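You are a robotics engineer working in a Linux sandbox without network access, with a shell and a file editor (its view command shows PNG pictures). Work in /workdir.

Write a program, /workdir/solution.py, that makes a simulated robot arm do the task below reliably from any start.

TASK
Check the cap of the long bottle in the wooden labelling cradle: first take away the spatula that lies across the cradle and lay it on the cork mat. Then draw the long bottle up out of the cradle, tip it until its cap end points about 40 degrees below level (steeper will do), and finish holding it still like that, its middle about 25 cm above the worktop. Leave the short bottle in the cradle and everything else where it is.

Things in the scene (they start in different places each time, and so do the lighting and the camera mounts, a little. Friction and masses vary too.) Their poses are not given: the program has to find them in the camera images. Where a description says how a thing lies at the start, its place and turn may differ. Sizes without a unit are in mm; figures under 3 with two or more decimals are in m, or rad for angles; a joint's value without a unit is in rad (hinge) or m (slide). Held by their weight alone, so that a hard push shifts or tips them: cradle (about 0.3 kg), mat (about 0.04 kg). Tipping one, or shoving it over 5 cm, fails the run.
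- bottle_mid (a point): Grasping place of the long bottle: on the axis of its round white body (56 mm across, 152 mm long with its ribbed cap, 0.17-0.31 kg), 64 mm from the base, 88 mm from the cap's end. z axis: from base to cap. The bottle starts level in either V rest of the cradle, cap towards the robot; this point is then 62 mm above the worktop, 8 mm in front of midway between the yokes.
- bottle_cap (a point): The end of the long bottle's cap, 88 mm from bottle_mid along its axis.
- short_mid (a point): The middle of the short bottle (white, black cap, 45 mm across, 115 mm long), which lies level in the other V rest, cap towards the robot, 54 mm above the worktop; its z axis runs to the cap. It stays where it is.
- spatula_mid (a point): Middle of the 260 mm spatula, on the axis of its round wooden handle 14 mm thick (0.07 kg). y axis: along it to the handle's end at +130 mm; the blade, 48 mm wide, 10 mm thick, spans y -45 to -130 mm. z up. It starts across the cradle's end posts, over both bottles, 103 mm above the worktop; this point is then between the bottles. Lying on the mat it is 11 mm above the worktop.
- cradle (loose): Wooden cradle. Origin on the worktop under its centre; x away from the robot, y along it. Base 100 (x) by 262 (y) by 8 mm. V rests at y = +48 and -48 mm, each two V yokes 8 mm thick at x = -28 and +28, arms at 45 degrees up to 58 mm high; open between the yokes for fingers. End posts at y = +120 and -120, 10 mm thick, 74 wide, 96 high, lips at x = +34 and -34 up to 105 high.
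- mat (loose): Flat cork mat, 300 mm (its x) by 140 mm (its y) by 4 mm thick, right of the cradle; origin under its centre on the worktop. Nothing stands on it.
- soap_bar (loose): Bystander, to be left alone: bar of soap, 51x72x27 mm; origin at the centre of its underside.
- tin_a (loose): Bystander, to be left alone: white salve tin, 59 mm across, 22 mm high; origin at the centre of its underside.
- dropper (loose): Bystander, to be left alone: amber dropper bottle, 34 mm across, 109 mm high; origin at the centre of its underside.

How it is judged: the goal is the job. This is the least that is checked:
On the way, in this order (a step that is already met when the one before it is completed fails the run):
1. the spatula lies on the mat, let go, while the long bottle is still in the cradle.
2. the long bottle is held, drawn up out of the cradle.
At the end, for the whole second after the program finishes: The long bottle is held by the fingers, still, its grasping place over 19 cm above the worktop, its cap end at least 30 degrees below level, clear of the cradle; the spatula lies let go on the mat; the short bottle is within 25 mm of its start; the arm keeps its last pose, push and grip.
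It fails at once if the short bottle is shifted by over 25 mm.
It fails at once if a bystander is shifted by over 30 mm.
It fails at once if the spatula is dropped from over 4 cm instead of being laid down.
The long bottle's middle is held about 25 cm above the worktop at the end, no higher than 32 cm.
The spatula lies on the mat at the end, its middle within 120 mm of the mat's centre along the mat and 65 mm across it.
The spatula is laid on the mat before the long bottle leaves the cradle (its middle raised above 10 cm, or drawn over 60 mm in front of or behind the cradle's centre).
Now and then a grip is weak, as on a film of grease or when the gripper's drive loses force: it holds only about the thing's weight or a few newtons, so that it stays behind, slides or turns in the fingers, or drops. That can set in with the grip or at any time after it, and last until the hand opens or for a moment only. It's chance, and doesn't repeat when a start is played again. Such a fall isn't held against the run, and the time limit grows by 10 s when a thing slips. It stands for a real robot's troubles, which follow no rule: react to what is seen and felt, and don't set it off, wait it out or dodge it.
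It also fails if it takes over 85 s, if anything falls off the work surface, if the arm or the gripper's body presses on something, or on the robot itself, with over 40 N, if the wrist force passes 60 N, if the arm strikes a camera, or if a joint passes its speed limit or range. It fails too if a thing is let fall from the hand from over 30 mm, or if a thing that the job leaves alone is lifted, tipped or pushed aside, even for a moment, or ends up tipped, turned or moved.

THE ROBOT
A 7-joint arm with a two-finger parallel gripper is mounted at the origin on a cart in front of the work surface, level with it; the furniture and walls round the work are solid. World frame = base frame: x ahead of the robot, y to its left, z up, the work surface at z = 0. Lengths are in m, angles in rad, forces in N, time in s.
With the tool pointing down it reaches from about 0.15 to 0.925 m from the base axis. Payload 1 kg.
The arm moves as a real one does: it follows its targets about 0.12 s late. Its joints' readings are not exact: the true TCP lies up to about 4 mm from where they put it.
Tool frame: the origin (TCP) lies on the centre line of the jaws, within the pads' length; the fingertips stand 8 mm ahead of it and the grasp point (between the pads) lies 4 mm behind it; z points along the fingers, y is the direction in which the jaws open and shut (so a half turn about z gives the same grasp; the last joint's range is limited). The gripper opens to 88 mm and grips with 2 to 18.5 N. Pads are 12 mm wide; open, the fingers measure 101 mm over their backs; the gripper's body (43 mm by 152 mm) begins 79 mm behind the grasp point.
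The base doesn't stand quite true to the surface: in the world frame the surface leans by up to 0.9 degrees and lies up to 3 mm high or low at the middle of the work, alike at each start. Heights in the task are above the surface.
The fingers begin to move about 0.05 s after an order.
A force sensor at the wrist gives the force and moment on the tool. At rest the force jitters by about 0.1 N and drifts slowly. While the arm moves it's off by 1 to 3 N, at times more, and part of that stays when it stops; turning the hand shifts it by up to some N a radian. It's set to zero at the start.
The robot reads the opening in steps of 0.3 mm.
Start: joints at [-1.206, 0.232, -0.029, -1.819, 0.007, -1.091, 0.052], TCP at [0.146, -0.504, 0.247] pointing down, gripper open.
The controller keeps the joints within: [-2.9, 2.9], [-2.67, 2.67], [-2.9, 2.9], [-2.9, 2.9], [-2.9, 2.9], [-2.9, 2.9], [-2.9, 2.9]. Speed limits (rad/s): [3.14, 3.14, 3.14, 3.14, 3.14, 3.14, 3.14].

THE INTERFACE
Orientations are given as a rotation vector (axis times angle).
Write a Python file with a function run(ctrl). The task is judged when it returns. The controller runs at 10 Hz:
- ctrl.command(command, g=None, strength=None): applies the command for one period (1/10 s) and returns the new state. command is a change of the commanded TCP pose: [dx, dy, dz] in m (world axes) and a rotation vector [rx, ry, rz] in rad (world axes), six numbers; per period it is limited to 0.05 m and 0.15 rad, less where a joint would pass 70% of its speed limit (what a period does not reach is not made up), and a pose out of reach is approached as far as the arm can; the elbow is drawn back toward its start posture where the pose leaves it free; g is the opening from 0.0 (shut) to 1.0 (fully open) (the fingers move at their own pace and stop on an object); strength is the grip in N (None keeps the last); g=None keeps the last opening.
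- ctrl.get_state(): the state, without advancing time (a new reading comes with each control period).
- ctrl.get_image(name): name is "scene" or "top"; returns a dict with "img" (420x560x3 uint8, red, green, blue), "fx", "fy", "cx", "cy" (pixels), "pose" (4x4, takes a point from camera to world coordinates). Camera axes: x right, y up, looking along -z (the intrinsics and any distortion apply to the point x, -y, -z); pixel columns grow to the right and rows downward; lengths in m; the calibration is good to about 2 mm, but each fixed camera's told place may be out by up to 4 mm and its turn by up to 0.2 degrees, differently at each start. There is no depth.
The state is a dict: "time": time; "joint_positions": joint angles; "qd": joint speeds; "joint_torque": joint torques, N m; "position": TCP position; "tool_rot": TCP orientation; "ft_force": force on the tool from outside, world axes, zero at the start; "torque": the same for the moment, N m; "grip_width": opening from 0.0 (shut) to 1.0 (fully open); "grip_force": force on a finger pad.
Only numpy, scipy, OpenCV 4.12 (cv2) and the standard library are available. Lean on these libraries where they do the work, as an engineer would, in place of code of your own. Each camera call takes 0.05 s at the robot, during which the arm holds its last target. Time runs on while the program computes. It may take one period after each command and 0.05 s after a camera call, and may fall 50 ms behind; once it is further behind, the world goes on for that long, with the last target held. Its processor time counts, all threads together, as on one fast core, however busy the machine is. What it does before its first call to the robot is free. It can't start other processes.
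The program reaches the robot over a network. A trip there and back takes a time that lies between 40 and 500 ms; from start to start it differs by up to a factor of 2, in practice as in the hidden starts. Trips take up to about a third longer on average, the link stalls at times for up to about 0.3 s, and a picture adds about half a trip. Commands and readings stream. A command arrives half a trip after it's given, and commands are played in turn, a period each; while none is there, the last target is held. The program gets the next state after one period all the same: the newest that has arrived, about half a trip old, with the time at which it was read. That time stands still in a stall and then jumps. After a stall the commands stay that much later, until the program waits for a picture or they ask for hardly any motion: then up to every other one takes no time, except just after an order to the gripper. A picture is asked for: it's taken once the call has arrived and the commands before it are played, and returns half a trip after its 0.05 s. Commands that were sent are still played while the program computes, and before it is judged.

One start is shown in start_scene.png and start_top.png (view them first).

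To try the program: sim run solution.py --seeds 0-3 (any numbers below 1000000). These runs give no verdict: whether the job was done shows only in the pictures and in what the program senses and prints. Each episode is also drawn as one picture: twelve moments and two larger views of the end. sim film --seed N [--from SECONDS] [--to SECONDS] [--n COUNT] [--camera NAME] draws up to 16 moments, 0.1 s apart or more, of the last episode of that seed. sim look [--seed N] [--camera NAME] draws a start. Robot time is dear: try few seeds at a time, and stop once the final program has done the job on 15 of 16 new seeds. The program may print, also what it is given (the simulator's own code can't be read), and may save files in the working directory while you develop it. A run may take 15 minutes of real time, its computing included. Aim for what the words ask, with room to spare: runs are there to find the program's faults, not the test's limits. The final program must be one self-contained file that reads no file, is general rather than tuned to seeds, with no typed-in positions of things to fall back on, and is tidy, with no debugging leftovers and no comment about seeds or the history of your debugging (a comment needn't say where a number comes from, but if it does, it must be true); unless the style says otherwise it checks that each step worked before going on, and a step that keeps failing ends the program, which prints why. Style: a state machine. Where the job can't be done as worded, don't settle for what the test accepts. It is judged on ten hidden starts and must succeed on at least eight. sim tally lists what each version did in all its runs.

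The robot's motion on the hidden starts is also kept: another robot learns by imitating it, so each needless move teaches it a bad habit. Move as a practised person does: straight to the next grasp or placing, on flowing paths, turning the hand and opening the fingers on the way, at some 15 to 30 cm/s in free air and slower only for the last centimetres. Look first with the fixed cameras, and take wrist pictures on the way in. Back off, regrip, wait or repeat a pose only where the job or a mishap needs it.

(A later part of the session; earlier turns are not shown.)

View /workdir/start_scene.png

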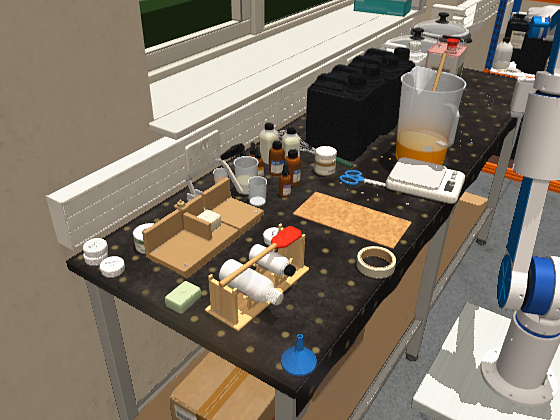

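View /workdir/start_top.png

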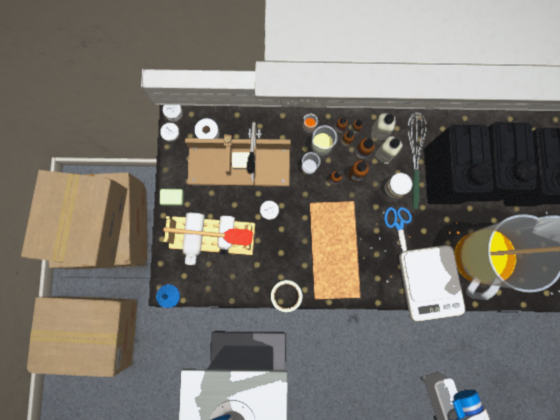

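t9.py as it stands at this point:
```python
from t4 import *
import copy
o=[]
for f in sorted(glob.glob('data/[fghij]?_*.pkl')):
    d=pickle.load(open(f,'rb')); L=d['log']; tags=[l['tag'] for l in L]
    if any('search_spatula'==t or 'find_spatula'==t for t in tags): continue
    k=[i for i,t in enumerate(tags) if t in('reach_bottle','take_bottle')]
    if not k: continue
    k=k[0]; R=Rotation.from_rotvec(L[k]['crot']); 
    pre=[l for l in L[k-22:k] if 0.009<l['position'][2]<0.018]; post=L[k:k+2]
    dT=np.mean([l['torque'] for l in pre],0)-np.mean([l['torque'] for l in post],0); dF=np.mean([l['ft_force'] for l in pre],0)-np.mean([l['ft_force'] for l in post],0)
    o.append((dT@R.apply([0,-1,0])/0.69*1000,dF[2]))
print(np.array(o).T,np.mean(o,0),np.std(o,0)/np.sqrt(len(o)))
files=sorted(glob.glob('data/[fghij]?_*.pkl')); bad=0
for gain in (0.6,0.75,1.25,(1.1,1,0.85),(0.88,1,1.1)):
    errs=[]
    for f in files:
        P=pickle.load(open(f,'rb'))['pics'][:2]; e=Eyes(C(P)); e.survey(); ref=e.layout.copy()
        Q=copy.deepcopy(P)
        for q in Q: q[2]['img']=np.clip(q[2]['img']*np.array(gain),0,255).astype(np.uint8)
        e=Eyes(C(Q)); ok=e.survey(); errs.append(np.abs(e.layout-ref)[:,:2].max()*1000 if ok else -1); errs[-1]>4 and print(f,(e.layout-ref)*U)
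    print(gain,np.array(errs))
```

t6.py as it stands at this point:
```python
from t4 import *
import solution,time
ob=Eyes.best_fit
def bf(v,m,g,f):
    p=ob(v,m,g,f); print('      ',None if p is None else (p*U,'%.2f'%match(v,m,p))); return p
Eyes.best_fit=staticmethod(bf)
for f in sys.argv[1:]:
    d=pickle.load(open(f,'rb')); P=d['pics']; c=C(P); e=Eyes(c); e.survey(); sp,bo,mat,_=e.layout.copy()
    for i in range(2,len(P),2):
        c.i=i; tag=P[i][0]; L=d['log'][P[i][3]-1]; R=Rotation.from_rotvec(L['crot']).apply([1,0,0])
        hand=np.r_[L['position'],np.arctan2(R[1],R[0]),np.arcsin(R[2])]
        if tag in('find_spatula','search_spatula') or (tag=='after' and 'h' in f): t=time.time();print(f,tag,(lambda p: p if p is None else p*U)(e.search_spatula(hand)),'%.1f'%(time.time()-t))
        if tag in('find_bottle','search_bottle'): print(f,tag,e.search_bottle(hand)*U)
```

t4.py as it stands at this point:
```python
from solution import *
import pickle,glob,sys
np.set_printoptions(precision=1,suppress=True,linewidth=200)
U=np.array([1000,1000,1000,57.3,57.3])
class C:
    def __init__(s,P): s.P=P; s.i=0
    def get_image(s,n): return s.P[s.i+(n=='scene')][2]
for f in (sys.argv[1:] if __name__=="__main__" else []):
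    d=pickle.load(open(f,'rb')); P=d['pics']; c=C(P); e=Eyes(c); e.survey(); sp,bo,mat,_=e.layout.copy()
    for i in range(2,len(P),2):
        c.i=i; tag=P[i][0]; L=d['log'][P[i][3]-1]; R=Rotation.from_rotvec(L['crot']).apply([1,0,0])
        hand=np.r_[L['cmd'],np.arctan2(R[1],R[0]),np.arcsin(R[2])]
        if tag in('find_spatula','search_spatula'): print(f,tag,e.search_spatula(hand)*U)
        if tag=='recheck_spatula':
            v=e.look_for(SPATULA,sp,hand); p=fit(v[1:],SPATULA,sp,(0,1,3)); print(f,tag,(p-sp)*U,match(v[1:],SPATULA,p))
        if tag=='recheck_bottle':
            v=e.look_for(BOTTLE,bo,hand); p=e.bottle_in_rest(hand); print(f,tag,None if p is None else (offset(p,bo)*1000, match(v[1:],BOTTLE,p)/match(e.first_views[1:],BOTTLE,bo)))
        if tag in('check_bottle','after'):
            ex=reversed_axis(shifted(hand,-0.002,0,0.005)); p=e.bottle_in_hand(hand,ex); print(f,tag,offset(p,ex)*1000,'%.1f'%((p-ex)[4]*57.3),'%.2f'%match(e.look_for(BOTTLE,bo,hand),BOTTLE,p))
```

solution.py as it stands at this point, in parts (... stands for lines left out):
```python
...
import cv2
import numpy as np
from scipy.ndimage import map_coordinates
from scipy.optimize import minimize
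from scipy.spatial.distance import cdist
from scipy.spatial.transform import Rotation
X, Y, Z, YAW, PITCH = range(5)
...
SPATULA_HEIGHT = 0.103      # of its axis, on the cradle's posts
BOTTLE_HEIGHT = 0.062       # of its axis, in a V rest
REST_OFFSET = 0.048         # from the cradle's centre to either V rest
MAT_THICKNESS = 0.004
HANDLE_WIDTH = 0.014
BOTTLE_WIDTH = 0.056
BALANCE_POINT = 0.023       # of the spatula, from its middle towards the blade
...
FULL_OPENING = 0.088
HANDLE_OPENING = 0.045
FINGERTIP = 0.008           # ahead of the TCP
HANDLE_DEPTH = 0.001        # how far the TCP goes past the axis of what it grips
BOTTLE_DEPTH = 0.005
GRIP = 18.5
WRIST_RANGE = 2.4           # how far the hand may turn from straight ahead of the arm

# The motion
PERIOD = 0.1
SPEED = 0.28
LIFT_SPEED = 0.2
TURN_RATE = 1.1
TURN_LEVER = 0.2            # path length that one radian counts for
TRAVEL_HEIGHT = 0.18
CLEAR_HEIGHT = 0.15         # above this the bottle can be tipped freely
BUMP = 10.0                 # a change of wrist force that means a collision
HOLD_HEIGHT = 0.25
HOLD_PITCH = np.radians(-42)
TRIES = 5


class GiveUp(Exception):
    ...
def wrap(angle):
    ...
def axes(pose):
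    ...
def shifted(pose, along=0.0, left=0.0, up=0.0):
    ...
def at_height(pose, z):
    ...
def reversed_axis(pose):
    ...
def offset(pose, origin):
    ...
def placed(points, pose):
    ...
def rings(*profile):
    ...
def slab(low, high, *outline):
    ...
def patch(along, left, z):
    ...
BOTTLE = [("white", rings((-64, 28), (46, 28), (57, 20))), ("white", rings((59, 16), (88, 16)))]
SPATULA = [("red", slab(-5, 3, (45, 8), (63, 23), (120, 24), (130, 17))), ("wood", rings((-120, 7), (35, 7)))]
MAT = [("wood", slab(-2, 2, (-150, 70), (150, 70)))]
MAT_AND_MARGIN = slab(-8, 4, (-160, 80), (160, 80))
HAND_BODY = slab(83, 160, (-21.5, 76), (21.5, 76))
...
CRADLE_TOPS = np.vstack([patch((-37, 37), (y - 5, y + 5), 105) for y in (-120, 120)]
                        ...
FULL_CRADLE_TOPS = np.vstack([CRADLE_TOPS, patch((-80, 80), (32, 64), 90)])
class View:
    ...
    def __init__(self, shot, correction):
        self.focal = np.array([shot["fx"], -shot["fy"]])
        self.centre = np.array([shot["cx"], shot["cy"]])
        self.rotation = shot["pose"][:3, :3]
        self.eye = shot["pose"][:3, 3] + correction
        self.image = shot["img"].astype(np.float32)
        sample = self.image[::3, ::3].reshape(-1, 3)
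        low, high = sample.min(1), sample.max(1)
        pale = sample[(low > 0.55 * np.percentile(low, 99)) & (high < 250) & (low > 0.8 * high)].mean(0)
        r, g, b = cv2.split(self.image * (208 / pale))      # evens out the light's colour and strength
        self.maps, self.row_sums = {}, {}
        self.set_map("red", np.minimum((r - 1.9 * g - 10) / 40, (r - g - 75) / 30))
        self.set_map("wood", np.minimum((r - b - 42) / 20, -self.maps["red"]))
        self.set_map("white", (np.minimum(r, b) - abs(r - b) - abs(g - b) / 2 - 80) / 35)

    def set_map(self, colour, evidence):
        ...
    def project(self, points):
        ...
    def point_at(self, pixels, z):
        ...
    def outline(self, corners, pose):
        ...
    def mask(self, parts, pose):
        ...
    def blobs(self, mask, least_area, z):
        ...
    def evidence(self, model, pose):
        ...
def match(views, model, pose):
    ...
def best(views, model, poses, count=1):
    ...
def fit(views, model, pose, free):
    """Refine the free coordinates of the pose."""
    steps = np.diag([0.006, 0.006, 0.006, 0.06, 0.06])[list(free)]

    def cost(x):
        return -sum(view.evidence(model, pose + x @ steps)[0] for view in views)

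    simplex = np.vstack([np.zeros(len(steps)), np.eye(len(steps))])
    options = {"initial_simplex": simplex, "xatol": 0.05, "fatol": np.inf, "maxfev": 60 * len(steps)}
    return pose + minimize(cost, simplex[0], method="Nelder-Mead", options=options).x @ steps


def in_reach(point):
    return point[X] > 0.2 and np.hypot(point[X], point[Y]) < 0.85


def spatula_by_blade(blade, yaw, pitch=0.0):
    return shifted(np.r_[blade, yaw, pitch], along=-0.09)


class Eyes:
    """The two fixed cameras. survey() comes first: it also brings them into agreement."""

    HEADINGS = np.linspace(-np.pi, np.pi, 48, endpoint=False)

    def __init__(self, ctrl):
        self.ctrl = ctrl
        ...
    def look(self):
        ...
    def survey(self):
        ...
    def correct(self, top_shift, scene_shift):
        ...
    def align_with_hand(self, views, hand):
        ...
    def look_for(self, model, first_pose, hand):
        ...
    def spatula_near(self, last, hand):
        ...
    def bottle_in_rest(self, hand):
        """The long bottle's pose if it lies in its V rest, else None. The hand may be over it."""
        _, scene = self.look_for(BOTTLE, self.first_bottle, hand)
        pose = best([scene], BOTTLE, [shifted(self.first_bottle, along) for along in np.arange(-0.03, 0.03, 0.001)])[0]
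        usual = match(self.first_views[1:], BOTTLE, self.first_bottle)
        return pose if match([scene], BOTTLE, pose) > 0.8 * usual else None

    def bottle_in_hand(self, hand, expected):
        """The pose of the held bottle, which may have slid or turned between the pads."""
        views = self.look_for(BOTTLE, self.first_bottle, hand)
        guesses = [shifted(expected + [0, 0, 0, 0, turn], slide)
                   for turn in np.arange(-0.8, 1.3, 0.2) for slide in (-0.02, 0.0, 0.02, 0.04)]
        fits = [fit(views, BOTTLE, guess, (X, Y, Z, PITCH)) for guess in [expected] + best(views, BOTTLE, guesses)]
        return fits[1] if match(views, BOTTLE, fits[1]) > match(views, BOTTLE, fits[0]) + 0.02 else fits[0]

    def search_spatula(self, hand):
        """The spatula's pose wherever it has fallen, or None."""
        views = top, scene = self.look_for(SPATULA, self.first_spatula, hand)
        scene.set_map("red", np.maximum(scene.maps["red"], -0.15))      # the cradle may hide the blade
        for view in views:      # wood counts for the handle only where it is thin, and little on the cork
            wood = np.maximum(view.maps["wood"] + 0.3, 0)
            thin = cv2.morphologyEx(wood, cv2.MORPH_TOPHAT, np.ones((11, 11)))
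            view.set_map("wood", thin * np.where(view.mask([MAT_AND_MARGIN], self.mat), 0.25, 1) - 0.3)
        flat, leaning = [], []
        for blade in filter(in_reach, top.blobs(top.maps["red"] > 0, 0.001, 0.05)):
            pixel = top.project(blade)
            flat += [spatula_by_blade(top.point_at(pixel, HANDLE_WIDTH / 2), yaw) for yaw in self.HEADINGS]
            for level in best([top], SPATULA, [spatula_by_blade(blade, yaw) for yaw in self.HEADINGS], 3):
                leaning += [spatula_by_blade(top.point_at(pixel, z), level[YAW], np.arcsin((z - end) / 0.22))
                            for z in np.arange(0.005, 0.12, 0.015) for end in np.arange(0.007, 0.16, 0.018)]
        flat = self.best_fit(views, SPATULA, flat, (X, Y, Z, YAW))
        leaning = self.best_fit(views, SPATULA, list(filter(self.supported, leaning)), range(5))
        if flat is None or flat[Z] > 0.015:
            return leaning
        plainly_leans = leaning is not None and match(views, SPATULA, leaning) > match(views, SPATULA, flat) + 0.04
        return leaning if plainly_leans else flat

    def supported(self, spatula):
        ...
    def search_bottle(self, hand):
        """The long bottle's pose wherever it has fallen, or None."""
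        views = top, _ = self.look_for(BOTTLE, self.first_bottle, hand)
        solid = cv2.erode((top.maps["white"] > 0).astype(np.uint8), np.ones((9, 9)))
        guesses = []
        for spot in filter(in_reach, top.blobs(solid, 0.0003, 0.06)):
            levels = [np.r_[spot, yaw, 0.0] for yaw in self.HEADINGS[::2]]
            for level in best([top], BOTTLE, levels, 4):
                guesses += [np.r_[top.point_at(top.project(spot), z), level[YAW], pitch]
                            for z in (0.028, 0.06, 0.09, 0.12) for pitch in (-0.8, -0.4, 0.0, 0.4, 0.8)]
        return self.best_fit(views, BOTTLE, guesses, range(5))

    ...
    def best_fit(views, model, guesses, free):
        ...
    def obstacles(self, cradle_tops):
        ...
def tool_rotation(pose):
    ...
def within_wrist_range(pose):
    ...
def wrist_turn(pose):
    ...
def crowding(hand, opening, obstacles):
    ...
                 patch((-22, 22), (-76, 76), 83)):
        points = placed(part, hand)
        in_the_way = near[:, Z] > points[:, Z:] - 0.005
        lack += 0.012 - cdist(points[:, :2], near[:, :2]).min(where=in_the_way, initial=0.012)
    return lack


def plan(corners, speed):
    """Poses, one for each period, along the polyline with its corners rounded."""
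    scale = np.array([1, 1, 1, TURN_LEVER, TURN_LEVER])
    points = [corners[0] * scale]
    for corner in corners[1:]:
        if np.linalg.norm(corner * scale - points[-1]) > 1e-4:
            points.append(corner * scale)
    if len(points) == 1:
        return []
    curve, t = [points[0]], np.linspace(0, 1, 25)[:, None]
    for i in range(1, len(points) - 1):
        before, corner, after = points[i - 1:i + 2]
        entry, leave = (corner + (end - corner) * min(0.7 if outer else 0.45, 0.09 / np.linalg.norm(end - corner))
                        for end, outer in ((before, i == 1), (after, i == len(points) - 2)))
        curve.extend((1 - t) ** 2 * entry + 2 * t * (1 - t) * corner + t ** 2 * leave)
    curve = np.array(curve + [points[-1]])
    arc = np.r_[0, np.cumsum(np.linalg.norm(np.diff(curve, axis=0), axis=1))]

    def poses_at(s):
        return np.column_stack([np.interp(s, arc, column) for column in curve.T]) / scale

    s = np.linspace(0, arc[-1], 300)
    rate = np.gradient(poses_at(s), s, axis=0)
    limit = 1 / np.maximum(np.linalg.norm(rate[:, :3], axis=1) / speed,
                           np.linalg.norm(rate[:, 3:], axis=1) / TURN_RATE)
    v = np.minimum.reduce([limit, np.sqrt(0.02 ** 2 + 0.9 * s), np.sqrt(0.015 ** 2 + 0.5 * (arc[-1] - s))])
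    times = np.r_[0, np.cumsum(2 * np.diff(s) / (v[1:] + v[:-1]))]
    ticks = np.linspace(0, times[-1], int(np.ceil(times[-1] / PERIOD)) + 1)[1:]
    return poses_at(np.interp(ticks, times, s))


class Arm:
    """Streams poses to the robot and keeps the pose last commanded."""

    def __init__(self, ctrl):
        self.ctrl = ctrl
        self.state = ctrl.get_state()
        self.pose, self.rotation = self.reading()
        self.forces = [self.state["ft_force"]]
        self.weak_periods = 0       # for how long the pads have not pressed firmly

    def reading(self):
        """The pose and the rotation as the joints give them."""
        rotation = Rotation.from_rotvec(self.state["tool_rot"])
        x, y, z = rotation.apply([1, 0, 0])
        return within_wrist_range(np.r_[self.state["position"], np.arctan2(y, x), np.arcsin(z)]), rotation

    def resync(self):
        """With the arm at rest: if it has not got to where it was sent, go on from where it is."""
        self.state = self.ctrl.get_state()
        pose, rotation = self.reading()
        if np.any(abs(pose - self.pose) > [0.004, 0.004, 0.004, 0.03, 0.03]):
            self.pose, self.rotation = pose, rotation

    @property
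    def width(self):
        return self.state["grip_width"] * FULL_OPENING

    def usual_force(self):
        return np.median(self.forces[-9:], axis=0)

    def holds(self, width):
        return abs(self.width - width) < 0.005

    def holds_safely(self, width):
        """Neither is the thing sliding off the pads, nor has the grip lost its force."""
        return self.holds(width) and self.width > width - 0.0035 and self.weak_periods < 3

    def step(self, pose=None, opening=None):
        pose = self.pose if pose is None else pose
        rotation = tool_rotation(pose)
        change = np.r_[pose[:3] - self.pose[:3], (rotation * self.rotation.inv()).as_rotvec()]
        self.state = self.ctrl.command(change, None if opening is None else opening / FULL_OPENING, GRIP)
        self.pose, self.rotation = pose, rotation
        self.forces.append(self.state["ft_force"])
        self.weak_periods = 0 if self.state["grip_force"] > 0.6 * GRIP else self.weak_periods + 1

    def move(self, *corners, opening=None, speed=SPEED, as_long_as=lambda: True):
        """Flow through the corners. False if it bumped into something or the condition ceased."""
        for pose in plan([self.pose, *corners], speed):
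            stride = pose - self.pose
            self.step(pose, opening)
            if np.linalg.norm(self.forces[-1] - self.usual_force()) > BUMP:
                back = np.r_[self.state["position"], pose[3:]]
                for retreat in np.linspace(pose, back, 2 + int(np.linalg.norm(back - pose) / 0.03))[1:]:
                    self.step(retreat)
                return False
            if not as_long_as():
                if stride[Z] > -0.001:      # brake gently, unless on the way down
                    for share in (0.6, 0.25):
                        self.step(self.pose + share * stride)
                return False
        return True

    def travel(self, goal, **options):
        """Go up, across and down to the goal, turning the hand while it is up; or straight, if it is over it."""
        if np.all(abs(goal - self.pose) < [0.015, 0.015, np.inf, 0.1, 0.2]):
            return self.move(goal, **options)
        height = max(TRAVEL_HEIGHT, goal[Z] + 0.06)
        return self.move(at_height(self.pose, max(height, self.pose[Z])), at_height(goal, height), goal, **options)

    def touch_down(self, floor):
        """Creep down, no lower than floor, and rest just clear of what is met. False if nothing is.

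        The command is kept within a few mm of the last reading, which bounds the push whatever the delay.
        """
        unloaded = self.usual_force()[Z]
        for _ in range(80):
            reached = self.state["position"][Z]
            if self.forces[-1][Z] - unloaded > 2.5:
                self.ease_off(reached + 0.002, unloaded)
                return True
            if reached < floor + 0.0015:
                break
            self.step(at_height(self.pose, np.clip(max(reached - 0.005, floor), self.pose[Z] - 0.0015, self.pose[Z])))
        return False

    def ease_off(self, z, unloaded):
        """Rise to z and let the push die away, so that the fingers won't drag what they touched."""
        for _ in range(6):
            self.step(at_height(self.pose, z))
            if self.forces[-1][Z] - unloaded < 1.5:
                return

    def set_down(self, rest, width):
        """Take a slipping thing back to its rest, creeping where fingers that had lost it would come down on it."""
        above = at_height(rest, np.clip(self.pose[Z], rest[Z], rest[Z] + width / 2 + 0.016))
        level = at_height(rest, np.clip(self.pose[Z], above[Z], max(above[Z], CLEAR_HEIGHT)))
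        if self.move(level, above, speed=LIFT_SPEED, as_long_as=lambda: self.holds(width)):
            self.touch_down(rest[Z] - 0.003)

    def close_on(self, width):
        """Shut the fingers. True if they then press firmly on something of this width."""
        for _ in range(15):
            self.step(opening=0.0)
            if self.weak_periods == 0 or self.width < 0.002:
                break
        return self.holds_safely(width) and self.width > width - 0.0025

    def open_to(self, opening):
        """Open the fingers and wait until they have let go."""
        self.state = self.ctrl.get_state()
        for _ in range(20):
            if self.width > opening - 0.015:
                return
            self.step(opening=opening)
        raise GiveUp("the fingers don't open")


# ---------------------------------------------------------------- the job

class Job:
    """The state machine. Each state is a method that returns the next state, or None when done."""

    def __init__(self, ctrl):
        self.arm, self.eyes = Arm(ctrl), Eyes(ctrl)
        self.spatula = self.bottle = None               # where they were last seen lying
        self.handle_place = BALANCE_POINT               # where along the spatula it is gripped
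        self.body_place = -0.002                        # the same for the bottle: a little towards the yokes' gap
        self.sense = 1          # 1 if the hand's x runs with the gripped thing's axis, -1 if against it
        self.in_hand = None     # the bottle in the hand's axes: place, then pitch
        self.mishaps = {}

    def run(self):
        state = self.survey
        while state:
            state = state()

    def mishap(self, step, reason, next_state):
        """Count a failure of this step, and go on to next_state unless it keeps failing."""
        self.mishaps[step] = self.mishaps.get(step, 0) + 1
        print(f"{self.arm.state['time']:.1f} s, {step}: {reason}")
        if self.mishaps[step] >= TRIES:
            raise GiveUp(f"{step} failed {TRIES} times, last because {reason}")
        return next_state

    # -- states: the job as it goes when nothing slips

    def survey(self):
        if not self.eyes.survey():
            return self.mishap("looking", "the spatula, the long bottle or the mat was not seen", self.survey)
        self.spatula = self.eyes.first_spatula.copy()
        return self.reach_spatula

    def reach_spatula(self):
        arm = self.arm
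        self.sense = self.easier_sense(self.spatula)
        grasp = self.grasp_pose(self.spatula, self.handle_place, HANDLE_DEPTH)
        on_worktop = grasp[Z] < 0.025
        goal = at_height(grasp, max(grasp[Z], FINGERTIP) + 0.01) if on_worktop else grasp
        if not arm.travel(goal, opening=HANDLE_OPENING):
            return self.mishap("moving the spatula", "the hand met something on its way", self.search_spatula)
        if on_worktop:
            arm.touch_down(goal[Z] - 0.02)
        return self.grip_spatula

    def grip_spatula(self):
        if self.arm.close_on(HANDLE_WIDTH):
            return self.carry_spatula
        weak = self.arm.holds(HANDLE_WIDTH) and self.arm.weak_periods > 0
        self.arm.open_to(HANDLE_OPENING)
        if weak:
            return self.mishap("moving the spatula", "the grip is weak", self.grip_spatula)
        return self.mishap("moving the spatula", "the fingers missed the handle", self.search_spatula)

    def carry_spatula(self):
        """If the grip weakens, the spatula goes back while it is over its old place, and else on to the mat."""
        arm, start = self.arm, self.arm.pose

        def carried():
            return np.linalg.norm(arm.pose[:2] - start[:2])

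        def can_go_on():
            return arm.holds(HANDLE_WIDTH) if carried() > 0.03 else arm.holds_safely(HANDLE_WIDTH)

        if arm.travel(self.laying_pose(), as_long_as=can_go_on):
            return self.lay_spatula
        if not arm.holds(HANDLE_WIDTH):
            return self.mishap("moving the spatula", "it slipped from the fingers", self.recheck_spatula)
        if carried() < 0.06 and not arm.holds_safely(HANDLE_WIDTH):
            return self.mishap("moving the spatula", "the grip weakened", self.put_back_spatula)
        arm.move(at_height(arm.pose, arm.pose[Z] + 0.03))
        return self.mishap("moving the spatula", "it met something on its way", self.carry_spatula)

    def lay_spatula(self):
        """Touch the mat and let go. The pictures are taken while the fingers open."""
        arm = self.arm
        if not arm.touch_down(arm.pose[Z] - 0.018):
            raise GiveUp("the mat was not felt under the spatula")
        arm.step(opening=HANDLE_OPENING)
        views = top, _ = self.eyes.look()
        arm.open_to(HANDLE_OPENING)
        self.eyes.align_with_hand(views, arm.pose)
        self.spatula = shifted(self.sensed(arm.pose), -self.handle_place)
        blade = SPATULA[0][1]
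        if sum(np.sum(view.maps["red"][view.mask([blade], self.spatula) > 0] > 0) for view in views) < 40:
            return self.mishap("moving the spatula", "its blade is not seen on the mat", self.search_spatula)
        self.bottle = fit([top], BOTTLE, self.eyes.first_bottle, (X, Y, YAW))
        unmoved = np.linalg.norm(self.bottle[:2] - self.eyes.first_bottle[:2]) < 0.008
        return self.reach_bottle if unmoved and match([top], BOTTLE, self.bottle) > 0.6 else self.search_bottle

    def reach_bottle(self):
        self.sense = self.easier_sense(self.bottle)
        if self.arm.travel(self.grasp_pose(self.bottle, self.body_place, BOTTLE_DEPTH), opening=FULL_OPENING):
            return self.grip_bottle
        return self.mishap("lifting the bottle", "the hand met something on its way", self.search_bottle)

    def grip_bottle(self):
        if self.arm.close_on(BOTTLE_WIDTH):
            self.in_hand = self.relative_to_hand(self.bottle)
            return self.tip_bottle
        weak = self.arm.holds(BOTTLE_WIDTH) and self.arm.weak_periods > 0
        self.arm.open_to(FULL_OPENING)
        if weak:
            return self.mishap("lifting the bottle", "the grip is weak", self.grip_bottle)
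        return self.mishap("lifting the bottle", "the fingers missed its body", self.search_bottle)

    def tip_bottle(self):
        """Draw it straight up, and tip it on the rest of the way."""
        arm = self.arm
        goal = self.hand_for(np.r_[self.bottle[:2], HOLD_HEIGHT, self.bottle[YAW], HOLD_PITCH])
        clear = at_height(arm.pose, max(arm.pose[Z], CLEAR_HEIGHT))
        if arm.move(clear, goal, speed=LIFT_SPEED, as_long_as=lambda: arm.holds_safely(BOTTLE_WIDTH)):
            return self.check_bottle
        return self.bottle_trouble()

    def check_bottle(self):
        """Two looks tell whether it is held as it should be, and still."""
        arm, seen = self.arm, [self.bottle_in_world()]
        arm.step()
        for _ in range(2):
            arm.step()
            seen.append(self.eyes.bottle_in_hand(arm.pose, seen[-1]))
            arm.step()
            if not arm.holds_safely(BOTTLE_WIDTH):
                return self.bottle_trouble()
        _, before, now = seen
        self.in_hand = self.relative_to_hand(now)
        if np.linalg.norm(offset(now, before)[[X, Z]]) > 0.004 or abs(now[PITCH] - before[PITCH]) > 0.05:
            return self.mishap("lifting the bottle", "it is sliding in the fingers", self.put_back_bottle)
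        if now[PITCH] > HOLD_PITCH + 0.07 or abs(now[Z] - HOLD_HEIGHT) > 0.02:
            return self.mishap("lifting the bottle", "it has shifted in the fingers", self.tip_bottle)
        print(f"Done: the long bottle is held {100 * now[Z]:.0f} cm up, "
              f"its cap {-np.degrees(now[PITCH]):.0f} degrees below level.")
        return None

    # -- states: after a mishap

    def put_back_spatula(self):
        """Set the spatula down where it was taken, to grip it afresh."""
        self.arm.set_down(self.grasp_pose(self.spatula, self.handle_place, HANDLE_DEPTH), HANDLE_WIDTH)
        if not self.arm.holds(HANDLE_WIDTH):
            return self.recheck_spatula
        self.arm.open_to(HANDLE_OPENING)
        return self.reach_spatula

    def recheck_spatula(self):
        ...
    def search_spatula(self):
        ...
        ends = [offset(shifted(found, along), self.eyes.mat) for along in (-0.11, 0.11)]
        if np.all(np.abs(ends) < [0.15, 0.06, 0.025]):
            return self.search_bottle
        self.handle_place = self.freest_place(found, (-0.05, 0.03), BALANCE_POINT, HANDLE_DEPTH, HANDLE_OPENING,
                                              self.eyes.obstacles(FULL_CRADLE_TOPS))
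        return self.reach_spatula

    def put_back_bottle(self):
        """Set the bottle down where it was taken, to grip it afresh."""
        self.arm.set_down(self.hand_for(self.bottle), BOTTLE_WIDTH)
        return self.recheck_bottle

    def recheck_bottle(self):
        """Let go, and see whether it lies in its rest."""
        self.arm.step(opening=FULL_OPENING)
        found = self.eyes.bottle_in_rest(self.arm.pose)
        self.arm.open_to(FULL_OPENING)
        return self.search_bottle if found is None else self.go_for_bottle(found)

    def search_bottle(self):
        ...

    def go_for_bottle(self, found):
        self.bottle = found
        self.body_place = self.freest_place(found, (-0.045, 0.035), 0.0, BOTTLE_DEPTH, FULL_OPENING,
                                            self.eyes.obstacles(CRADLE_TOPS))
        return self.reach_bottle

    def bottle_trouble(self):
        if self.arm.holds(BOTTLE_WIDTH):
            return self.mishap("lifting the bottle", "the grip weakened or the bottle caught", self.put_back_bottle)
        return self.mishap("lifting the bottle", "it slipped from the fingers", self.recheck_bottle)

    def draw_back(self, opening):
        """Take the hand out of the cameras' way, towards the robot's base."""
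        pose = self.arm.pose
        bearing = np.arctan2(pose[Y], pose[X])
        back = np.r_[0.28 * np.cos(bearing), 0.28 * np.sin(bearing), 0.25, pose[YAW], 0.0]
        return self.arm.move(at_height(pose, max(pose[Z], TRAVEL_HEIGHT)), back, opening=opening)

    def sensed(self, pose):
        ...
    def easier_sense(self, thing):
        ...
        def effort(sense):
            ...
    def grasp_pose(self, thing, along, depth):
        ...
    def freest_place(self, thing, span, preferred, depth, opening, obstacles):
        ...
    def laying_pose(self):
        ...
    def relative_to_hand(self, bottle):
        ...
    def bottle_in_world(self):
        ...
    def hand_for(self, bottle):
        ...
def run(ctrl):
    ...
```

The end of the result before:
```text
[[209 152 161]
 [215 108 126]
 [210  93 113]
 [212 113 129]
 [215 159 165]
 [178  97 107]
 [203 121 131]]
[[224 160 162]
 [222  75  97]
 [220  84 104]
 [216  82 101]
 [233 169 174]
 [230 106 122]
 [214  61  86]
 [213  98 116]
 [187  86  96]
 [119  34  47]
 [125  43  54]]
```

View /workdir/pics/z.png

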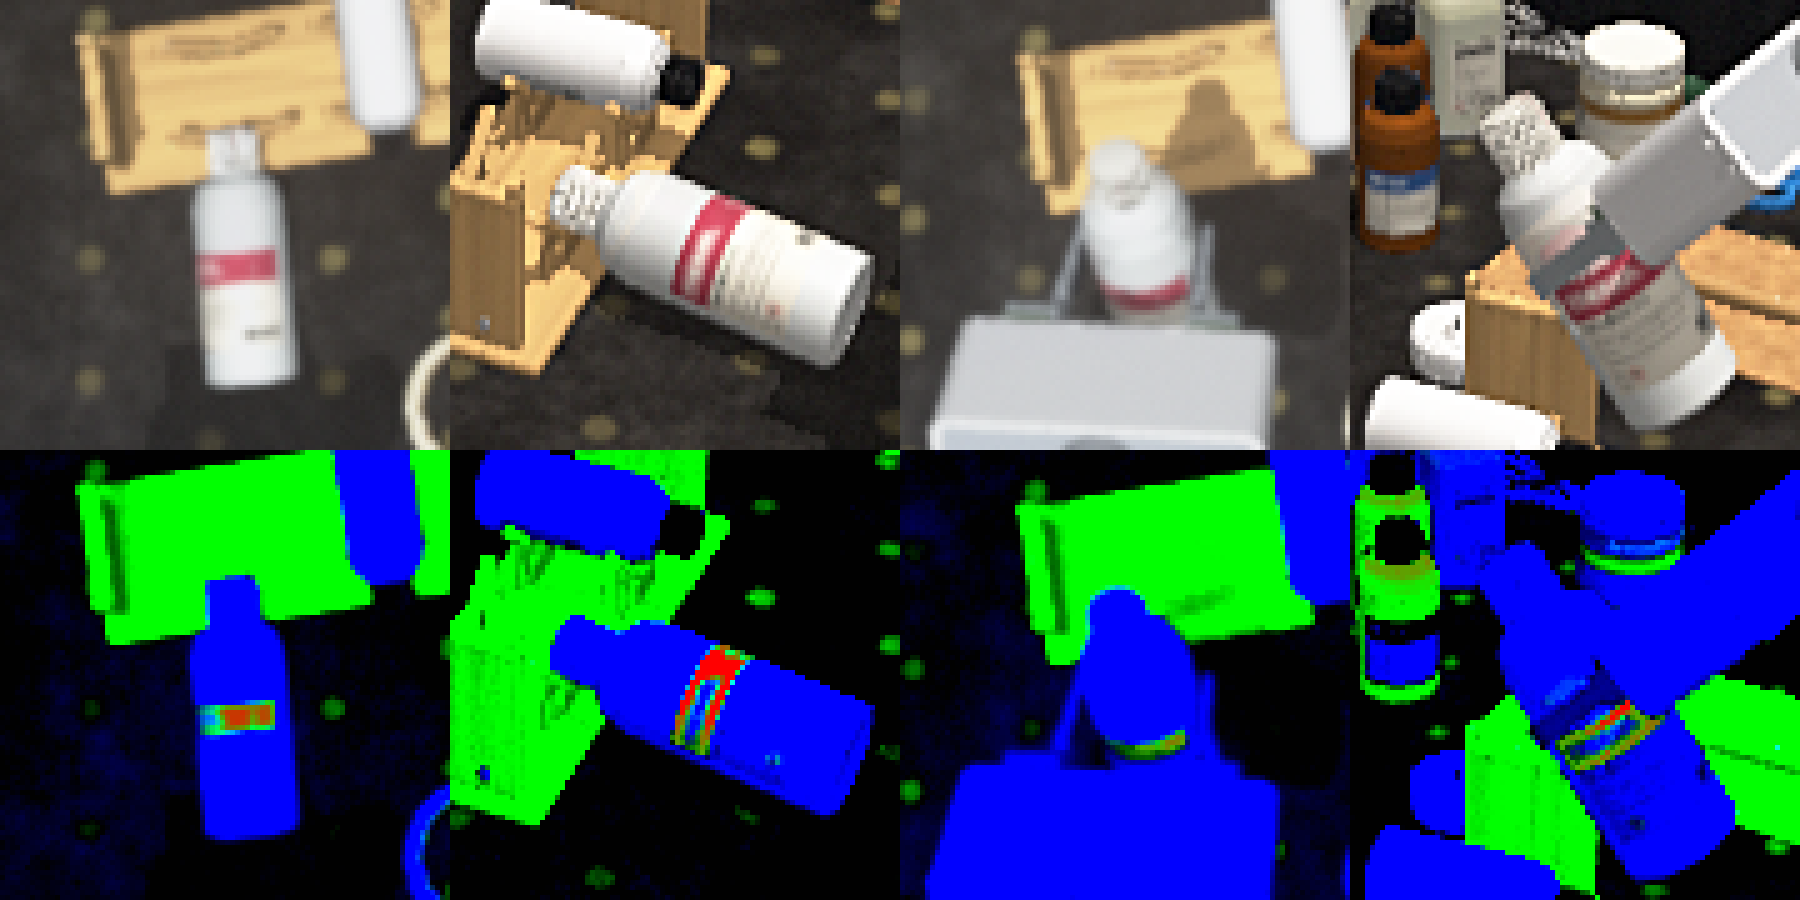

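```bash
cd /workdir; cp solution.py old2.py; python3 - <<'E'
s=open('solution.py').read()
def rep(a,b):
    global s
    assert s.count(a)==1,(s.count(a),a)
    s=s.replace(a,b)
def between(a,b,new):
    global s
    i=s.index(a); j=s.index(b,i); s=s[:i]+new+s[j:]
rep('''        self.set_map("white", (np.minimum(r, b) - abs(r - b) - abs(g - b) / 2 - 80) / 35)
''','''        white = (np.minimum(r, b) - abs(r - b) - abs(g - b) / 2 - 80) / 35
        label = np.minimum((r - g - 30) / 15, (b - g - 4) / 6)      # the bottle's pink band counts as white
        under_blade = np.minimum(self.maps["red"], 0)               # and nothing is known under the blade
        self.set_map("white", np.maximum.reduce([white, label, under_blade]))
''')
rep('''    """Refine the free coordinates of the pose."""
    steps = np.diag([0.006, 0.006, 0.006, 0.06, 0.06])[list(free)]
''','''    """Refine the free coordinates of the pose. X and Y move it along its heading and across."""
    directions = np.eye(5)
    directions[:3, :3] = axes(pose * [1, 1, 1, 1, 0]).T
    steps = (directions * [0.006, 0.006, 0.006, 0.06, 0.06])[list(free)]
''')
rep('''class Eyes:''','''def end_for_end(bottle):
    """The bottle in the same space, with its cap where its base is."""
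    return reversed_axis(shifted(bottle, 0.024))


class Eyes:''')
between("    def bottle_in_hand(","    def search_spatula(self, hand)",'''    def bottle_in_hand(self, hand, expected):
        """The pose of the held bottle, which may have slid or turned between the pads, or be the other way round."""
        views = self.look_for(BOTTLE, self.first_bottle, hand)
        guesses = [shifted(np.r_[expected[:4], pitch], slide)
                   for pitch in np.arange(-2.2, 1.5, 0.2) for slide in (-0.02, 0.0, 0.02, 0.04)]
        plain, *others = [fit(views, BOTTLE, guess, (X, Z, PITCH))
                          for guess in [expected, end_for_end(expected)] + best(views, BOTTLE, guesses)]
        other = best(views, BOTTLE, others)[0]
        return other if match(views, BOTTLE, other) > match(views, BOTTLE, plain) + 0.03 else plain

''')
rep('''        return self.best_fit(views, BOTTLE, guesses, range(5))
''','''        found = self.best_fit(views, BOTTLE, guesses, range(5))
        return None if found is None else self.best_fit(views, BOTTLE, [found, end_for_end(found)], range(5))
''')
rep("def plan(corners, speed):","def plan(corners, speed, pickup):")
rep('''along the polyline with its corners rounded."""''','''along the polyline with its corners rounded. pickup is the acceleration."""''')
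rep("np.sqrt(0.02 ** 2 + 0.9 * s), np.sqrt(0.015 ** 2 + 0.5 * (arc[-1] - s))])","np.sqrt(0.02 ** 2 + 2 * pickup * s),\n                           np.sqrt(0.015 ** 2 + 2 * BRAKING * (arc[-1] - s))])")
rep("LIFT_SPEED = 0.2\n","LIFT_SPEED = 0.2\nPICKUP = 0.45               # accelerations\nLIFT_PICKUP = 0.15\nBRAKING = 0.25\n")
rep("speed=SPEED, as_long_as","speed=SPEED, pickup=PICKUP, as_long_as")
rep("plan([self.pose, *corners], speed)","plan([self.pose, *corners], speed, pickup)")
rep('''    def holds_safely(self, width):
        """Neither is the thing sliding off the pads, nor has the grip lost its force."""
        return self.holds(width) and self.width > width - 0.0035 and self.weak_periods < 3
''','''    def holds_safely(self, width, patience=2):
        """Neither is the thing sliding off the pads, nor has the grip been weak for more than patience periods."""
        return self.holds(width) and self.width > width - 0.0035 and self.weak_periods <= patience
''')
rep("if carried() > 0.03 else arm.holds_safely(HANDLE_WIDTH)","if carried() > 0.03 else arm.holds_safely(HANDLE_WIDTH, patience=0)")
rep('''        if carried() < 0.06 and not arm.holds_safely(HANDLE_WIDTH):
''','''        if carried() < 0.06 and not arm.holds_safely(HANDLE_WIDTH, patience=0):
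''')
rep('''        arm.move(at_height(arm.pose, arm.pose[Z] + 0.03))
        return self.mishap("moving the spatula", "it met something on its way", self.carry_spatula)
''','''        if carried() >= 0.06:
            arm.move(at_height(arm.pose, arm.pose[Z] + 0.03))
        return self.mishap("moving the spatula", "it caught, or the grip faltered", self.carry_spatula)
''')
rep('''        """Take a slipping thing back to its rest, creeping where fingers that had lost it would come down on it."""''',
'''        """Take a slipping thing back to its rest, creeping where fingers that had lost it would come down on it.

        False if it is still in the fingers and too high to be let go.
        """''')
rep('''            self.touch_down(rest[Z] - 0.003)
''','''            self.touch_down(rest[Z] - 0.003)
        return not self.holds(width) or self.pose[Z] < rest[Z] + 0.02
''')
rep('''        self.arm.set_down(self.grasp_pose(self.spatula, self.handle_place, HANDLE_DEPTH), HANDLE_WIDTH)
''','''        if not self.arm.set_down(self.grasp_pose(self.spatula, self.handle_place, HANDLE_DEPTH), HANDLE_WIDTH):
            return self.carry_spatula
''')
rep('''        self.in_hand = None     # the bottle in the hand's axes: place, then pitch
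''','''        self.in_hand = None     # the bottle in the hand's axes: place, then pitch
        self.hanging = False    # it has swung cap down in the fingers, so that it can't be laid back
''')
rep('''# the same for the bottle: a little towards the yokes' gap''','''# the same for the bottle: a slip then turns it cap down''')
rep('''            self.in_hand = self.relative_to_hand(self.bottle)
            return self.tip_bottle''','''            self.in_hand, self.hanging = self.relative_to_hand(self.bottle), False
            return self.tip_bottle''')
between("    def tip_bottle(self):","    # -- states: after a mishap",'''    def tip_bottle(self):
        """Draw it straight up, and tip it on the rest of the way."""
        arm, held = self.arm, self.bottle_in_world()
        goal = self.hand_for(np.r_[self.bottle[:2], HOLD_HEIGHT, held[YAW], min(HOLD_PITCH, held[PITCH])])
        if abs(goal[PITCH]) > 1.3:
            return self.mishap("lifting the bottle", "it has turned cap up in the fingers", self.put_back_bottle)
        clear = at_height(arm.pose, max(arm.pose[Z], CLEAR_HEIGHT))
        if arm.move(clear, goal, speed=LIFT_SPEED, pickup=LIFT_PICKUP, as_long_as=self.bottle_secure):
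            return self.check_bottle
        return self.bottle_trouble()

    def check_bottle(self):
        """Two looks tell whether it is held as it should be, and still."""
        seen = []
        self.arm.step()
        for _ in range(2):
            seen.append(self.watch_bottle())
            if not self.bottle_secure():
                return self.bottle_trouble()
        before, now = seen
        slide, turn = np.linalg.norm(now[:3] - before[:3]), np.linalg.norm(axes(now)[:, 0] - axes(before)[:, 0])
        if slide > 0.004 or turn > 0.05:
            return self.mishap("lifting the bottle", "it is moving in the fingers",
                               self.check_bottle if self.hanging else self.put_back_bottle)
        if now[PITCH] > HOLD_PITCH + 0.07 or abs(now[Z] - HOLD_HEIGHT) > 0.02:
            return self.mishap("lifting the bottle", "it has shifted in the fingers", self.tip_bottle)
        print(f"Done: the long bottle is held {100 * now[Z]:.0f} cm up, "
              f"its cap {-np.degrees(now[PITCH]):.0f} degrees below level.")
        return None

''')
between("    def put_back_bottle(self):","    def recheck_bottle",'''    def inspect_bottle(self):
        """See how it sits in the fingers, and go on with it unless it needs a fresh grip and can be given one."""
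        self.watch_bottle()
        if not self.arm.holds(BOTTLE_WIDTH):
            return self.recheck_bottle
        return self.tip_bottle if self.bottle_secure() else self.put_back_bottle

    def put_back_bottle(self):
        """Set the bottle down where it was taken, to grip it afresh."""
        same_way = np.cos(self.bottle_in_world()[YAW] - self.bottle[YAW]) > 0
        if self.arm.set_down(self.hand_for(self.bottle if same_way else end_for_end(self.bottle)), BOTTLE_WIDTH):
            return self.recheck_bottle
        return self.mishap("lifting the bottle", "it won't go down into its rest", self.inspect_bottle)

''')
between("    def bottle_trouble(self):","    def draw_back",'''    def bottle_is_low(self):
        """Whether the hand is so near the rest that the bottle has no room to swing."""
        return self.arm.pose[Z] < self.bottle[Z] + 0.045

    def bottle_secure(self):
        if self.hanging:
            return self.arm.holds(BOTTLE_WIDTH)
        return self.arm.holds_safely(BOTTLE_WIDTH, patience=0 if self.bottle_is_low() else 2)

    def bottle_trouble(self):
        if not self.arm.holds(BOTTLE_WIDTH):
            return self.mishap("lifting the bottle", "it slipped from the fingers", self.recheck_bottle)
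        return self.mishap("lifting the bottle", "the grip weakened or the bottle caught",
                           self.put_back_bottle if self.bottle_is_low() else self.inspect_bottle)

    def watch_bottle(self):
        """Look at the held bottle, note how it sits in the hand, and return its pose."""
        arm, expected = self.arm, self.bottle_in_world()
        arm.step()
        seen = self.eyes.bottle_in_hand(arm.pose, expected)
        arm.step()
        if np.cos(seen[PITCH]) < 0:
            seen = np.r_[seen[:3], seen[YAW] + np.pi, wrap(np.pi - seen[PITCH])]
        if np.cos(seen[YAW] - expected[YAW]) < 0:
            self.sense = -self.sense
        self.in_hand = self.relative_to_hand(seen)
        self.hanging = seen[PITCH] < HOLD_PITCH + 0.2 and abs(self.in_hand[3]) > 0.45
        return seen

''')
rep("TRIES = 5","TRIES = 6")
open('solution.py','w').write(s)
E
python3 - <<'E'
import pickle,glob
for f in sorted(glob.glob('/workdir/data/[fghijk]?_*.pkl')):
    L=pickle.load(open(f,'rb'))['log']; w=[(l['tag'][:3],round(l['grip_force'],1)) for l in L if l['tag'] in('carry_spatula','tip_bottle','check_bottle') and 2.5<l['grip_force']<17]
    if w: print(f,w)
E
python3 t9.py | tail -n +3; python3 t6.py data/k4*.pkl data/h3*.pkl data/i3*.pkl data/f4*.pkl | grep bottle
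cat > t11.py <<'E'
from t4 import *
import time
for f in sys.argv[1:]:
    d=pickle.load(open(f,'rb')); P=d['pics']; c=C(P); e=Eyes(c); e.survey()
    for k in e.corrections: pass
    e.correct((d['corr']['top']-e.corrections['top'])[:2],(d['corr']['scene']-e.corrections['scene'])[:2])
    c.i=len(P)-2; L=d['log'][-1]; R=Rotation.from_rotvec(L['crot']).apply([1,0,0]); hand=np.r_[L['cmd'],np.arctan2(R[1],R[0]),np.arcsin(R[2])]
    if hand[4]<0.3: continue
    ex=reversed_axis(shifted(hand,-0.002,0,0.005)); t=time.time(); p=e.bottle_in_hand(hand,ex); t=time.time()-t
    v=e.look_for(BOTTLE,e.first_bottle,hand); q=fit(v,BOTTLE,end_for_end(p),(0,2,4))
    print(f,offset(p,ex)*1000,'dyaw %.0f pitch %.1f (hand %.1f)'%((p-ex)[3]*57.3,p[4]*57.3,-hand[4]*57.3),'match %.2f flipped %.2f  %.2fs'%(match(v,BOTTLE,p),match(v,BOTTLE,q),t))
E
python3 t11.py data/[afghijk]*_*.pkl
```

```text
/workdir/data/g2_522.pkl [('tip', 4.4)]
/workdir/data/g3_798.pkl [('tip', 4.9)]
/workdir/data/j2_247.pkl [('car', 4.5), ('car', 4.0)]
/workdir/data/j3_686.pkl [('tip', 4.2)]
/workdir/data/k3_131.pkl [('tip', 11.5)]
0.6 [0.2 0.1 0.2 0.2 0.2 0.1 0.3 0.2 0.2 0.2 0.1 0.2 0.1 0.2 0.1 0.2 0.1 0.2 0.1 0.2]
0.75 [0.2 0.1 0.1 0.2 0.1 0.2 0.  0.2 0.2 0.3 0.2 0.1 0.1 0.3 0.1 0.1 0.1 0.2 0.1 0.1]
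1.25 [1.7 0.9 0.5 1.1 0.7 0.3 1.4 0.5 0.5 0.5 0.3 0.6 0.2 0.5 0.5 1.  0.2 0.3 1.2 1. ]
(1.1, 1, 0.85) [0.6 0.5 0.4 1.8 0.6 0.3 0.4 0.7 0.4 0.7 0.6 0.5 0.4 0.7 0.4 0.2 0.4 1.4 0.1 0.2]
(0.88, 1, 1.1) [0.7 0.4 0.1 1.3 0.3 0.3 0.8 0.5 0.3 0.2 0.2 0.2 0.2 0.2 0.3 0.3 0.2 0.3 0.7 0.3]
data/k4_465.pkl search_bottle [455.6  -2.9  36.3   4.7   6.5]
data/h3_272.pkl search_bottle [ 676.2   66.6   58.8 -182.4   -6.5]
data/i3_330.pkl search_bottle [ 483.3   -1.7   43.6 -188.9  -20.3]
data/f4_076.pkl find_bottle [ 587.5   32.    62.8 -177.5    1. ]
data/f4_076.pkl find_bottle [ 588.6   29.7   62.9 -177.3    1. ]
data/a_0.pkl [-4.5 -0.   0.7] dyaw 0 pitch -43.7 (hand -43.0) match 0.75 flipped 0.67  0.27s
data/f1_612.pkl [-2.1  0.   0.4] dyaw 0 pitch -44.1 (hand -43.0) match 0.61 flipped 0.54  0.28s
data/f2_402.pkl [-2.3 -0.   0.5] dyaw 0 pitch -44.1 (hand -43.0) match 0.77 flipped 0.68  0.27s
data/f3_496.pkl [-0.9 -0.   1.9] dyaw 0 pitch -43.7 (hand -43.0) match 0.61 flipped 0.53  0.28s
data/f4_076.pkl [-0.8  0.  -3.5] dyaw 0 pitch -45.1 (hand -43.0) match 0.66 flipped 0.59  0.29s
data/g1_193.pkl [-0.7  0.   0.7] dyaw 0 pitch -43.9 (hand -42.0) match 0.62 flipped 0.52  0.27s
data/g2_522.pkl [0.3 0.  4. ] dyaw 0 pitch -39.2 (hand -42.0) match 0.48 flipped 0.42  0.28s
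data/g3_798.pkl [-11.8  -0.   -0.1] dyaw 0 pitch -42.6 (hand -47.1) match 0.77 flipped 0.74  0.29s
data/g4_069.pkl [-4.2 -0.   2.4] dyaw 0 pitch -40.9 (hand -42.0) match 0.56 flipped 0.48  0.27s
data/h1_054.pkl [-1.9 -0.   1.6] dyaw 0 pitch -43.6 (hand -42.0) match 0.67 flipped 0.61  0.28s
data/h3_272.pkl [-4.7 -0.   5.5] dyaw 0 pitch -46.3 (hand -52.4) match 0.57 flipped 0.49  0.32s
data/h4_170.pkl [-1.   0.  -2.5] dyaw 0 pitch -43.4 (hand -42.0) match 0.67 flipped 0.57  0.30s
data/i1_216.pkl [-2.8  0.   6.6] dyaw 0 pitch -43.0 (hand -42.0) match 0.65 flipped 0.56  0.28s
data/i2_060.pkl [-1.1  0.   4.4] dyaw 0 pitch -49.2 (hand -42.0) match 0.73 flipped 0.70  0.27s
data/i3_330.pkl [-3.1 -0.  -2.2] dyaw 0 pitch -44.5 (hand -42.0) match 0.64 flipped 0.55  0.28s
data/j1_216.pkl [-1.8  0.  -2.8] dyaw 0 pitch -43.7 (hand -42.0) match 0.72 flipped 0.64  0.31s
data/j2_247.pkl [ 0.1  0.  -3.9] dyaw 0 pitch -43.1 (hand -42.0) match 0.68 flipped 0.61  0.32s
data/j3_686.pkl [-3.5 -0.  -0.3] dyaw 0 pitch -44.1 (hand -42.0) match 0.61 flipped 0.54  0.29s
data/k1_349.pkl [-1.   0.  -3.1] dyaw 0 pitch -43.4 (hand -42.0) match 0.71 flipped 0.61  0.23s
data/k2_193.pkl [-0.6  0.  -1.7] dyaw 0 pitch -44.3 (hand -42.0) match 0.64 flipped 0.55  0.21s
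data/k3_131.pkl [-0.9 -0.  -3.6] dyaw 0 pitch -44.0 (hand -42.0) match 0.62 flipped 0.54  0.22s
data/k4_465.pkl [14.3  0.  -4.4] dyaw 180 pitch 51.1 (hand -42.0) match 0.57 flipped 0.51  0.24s
```

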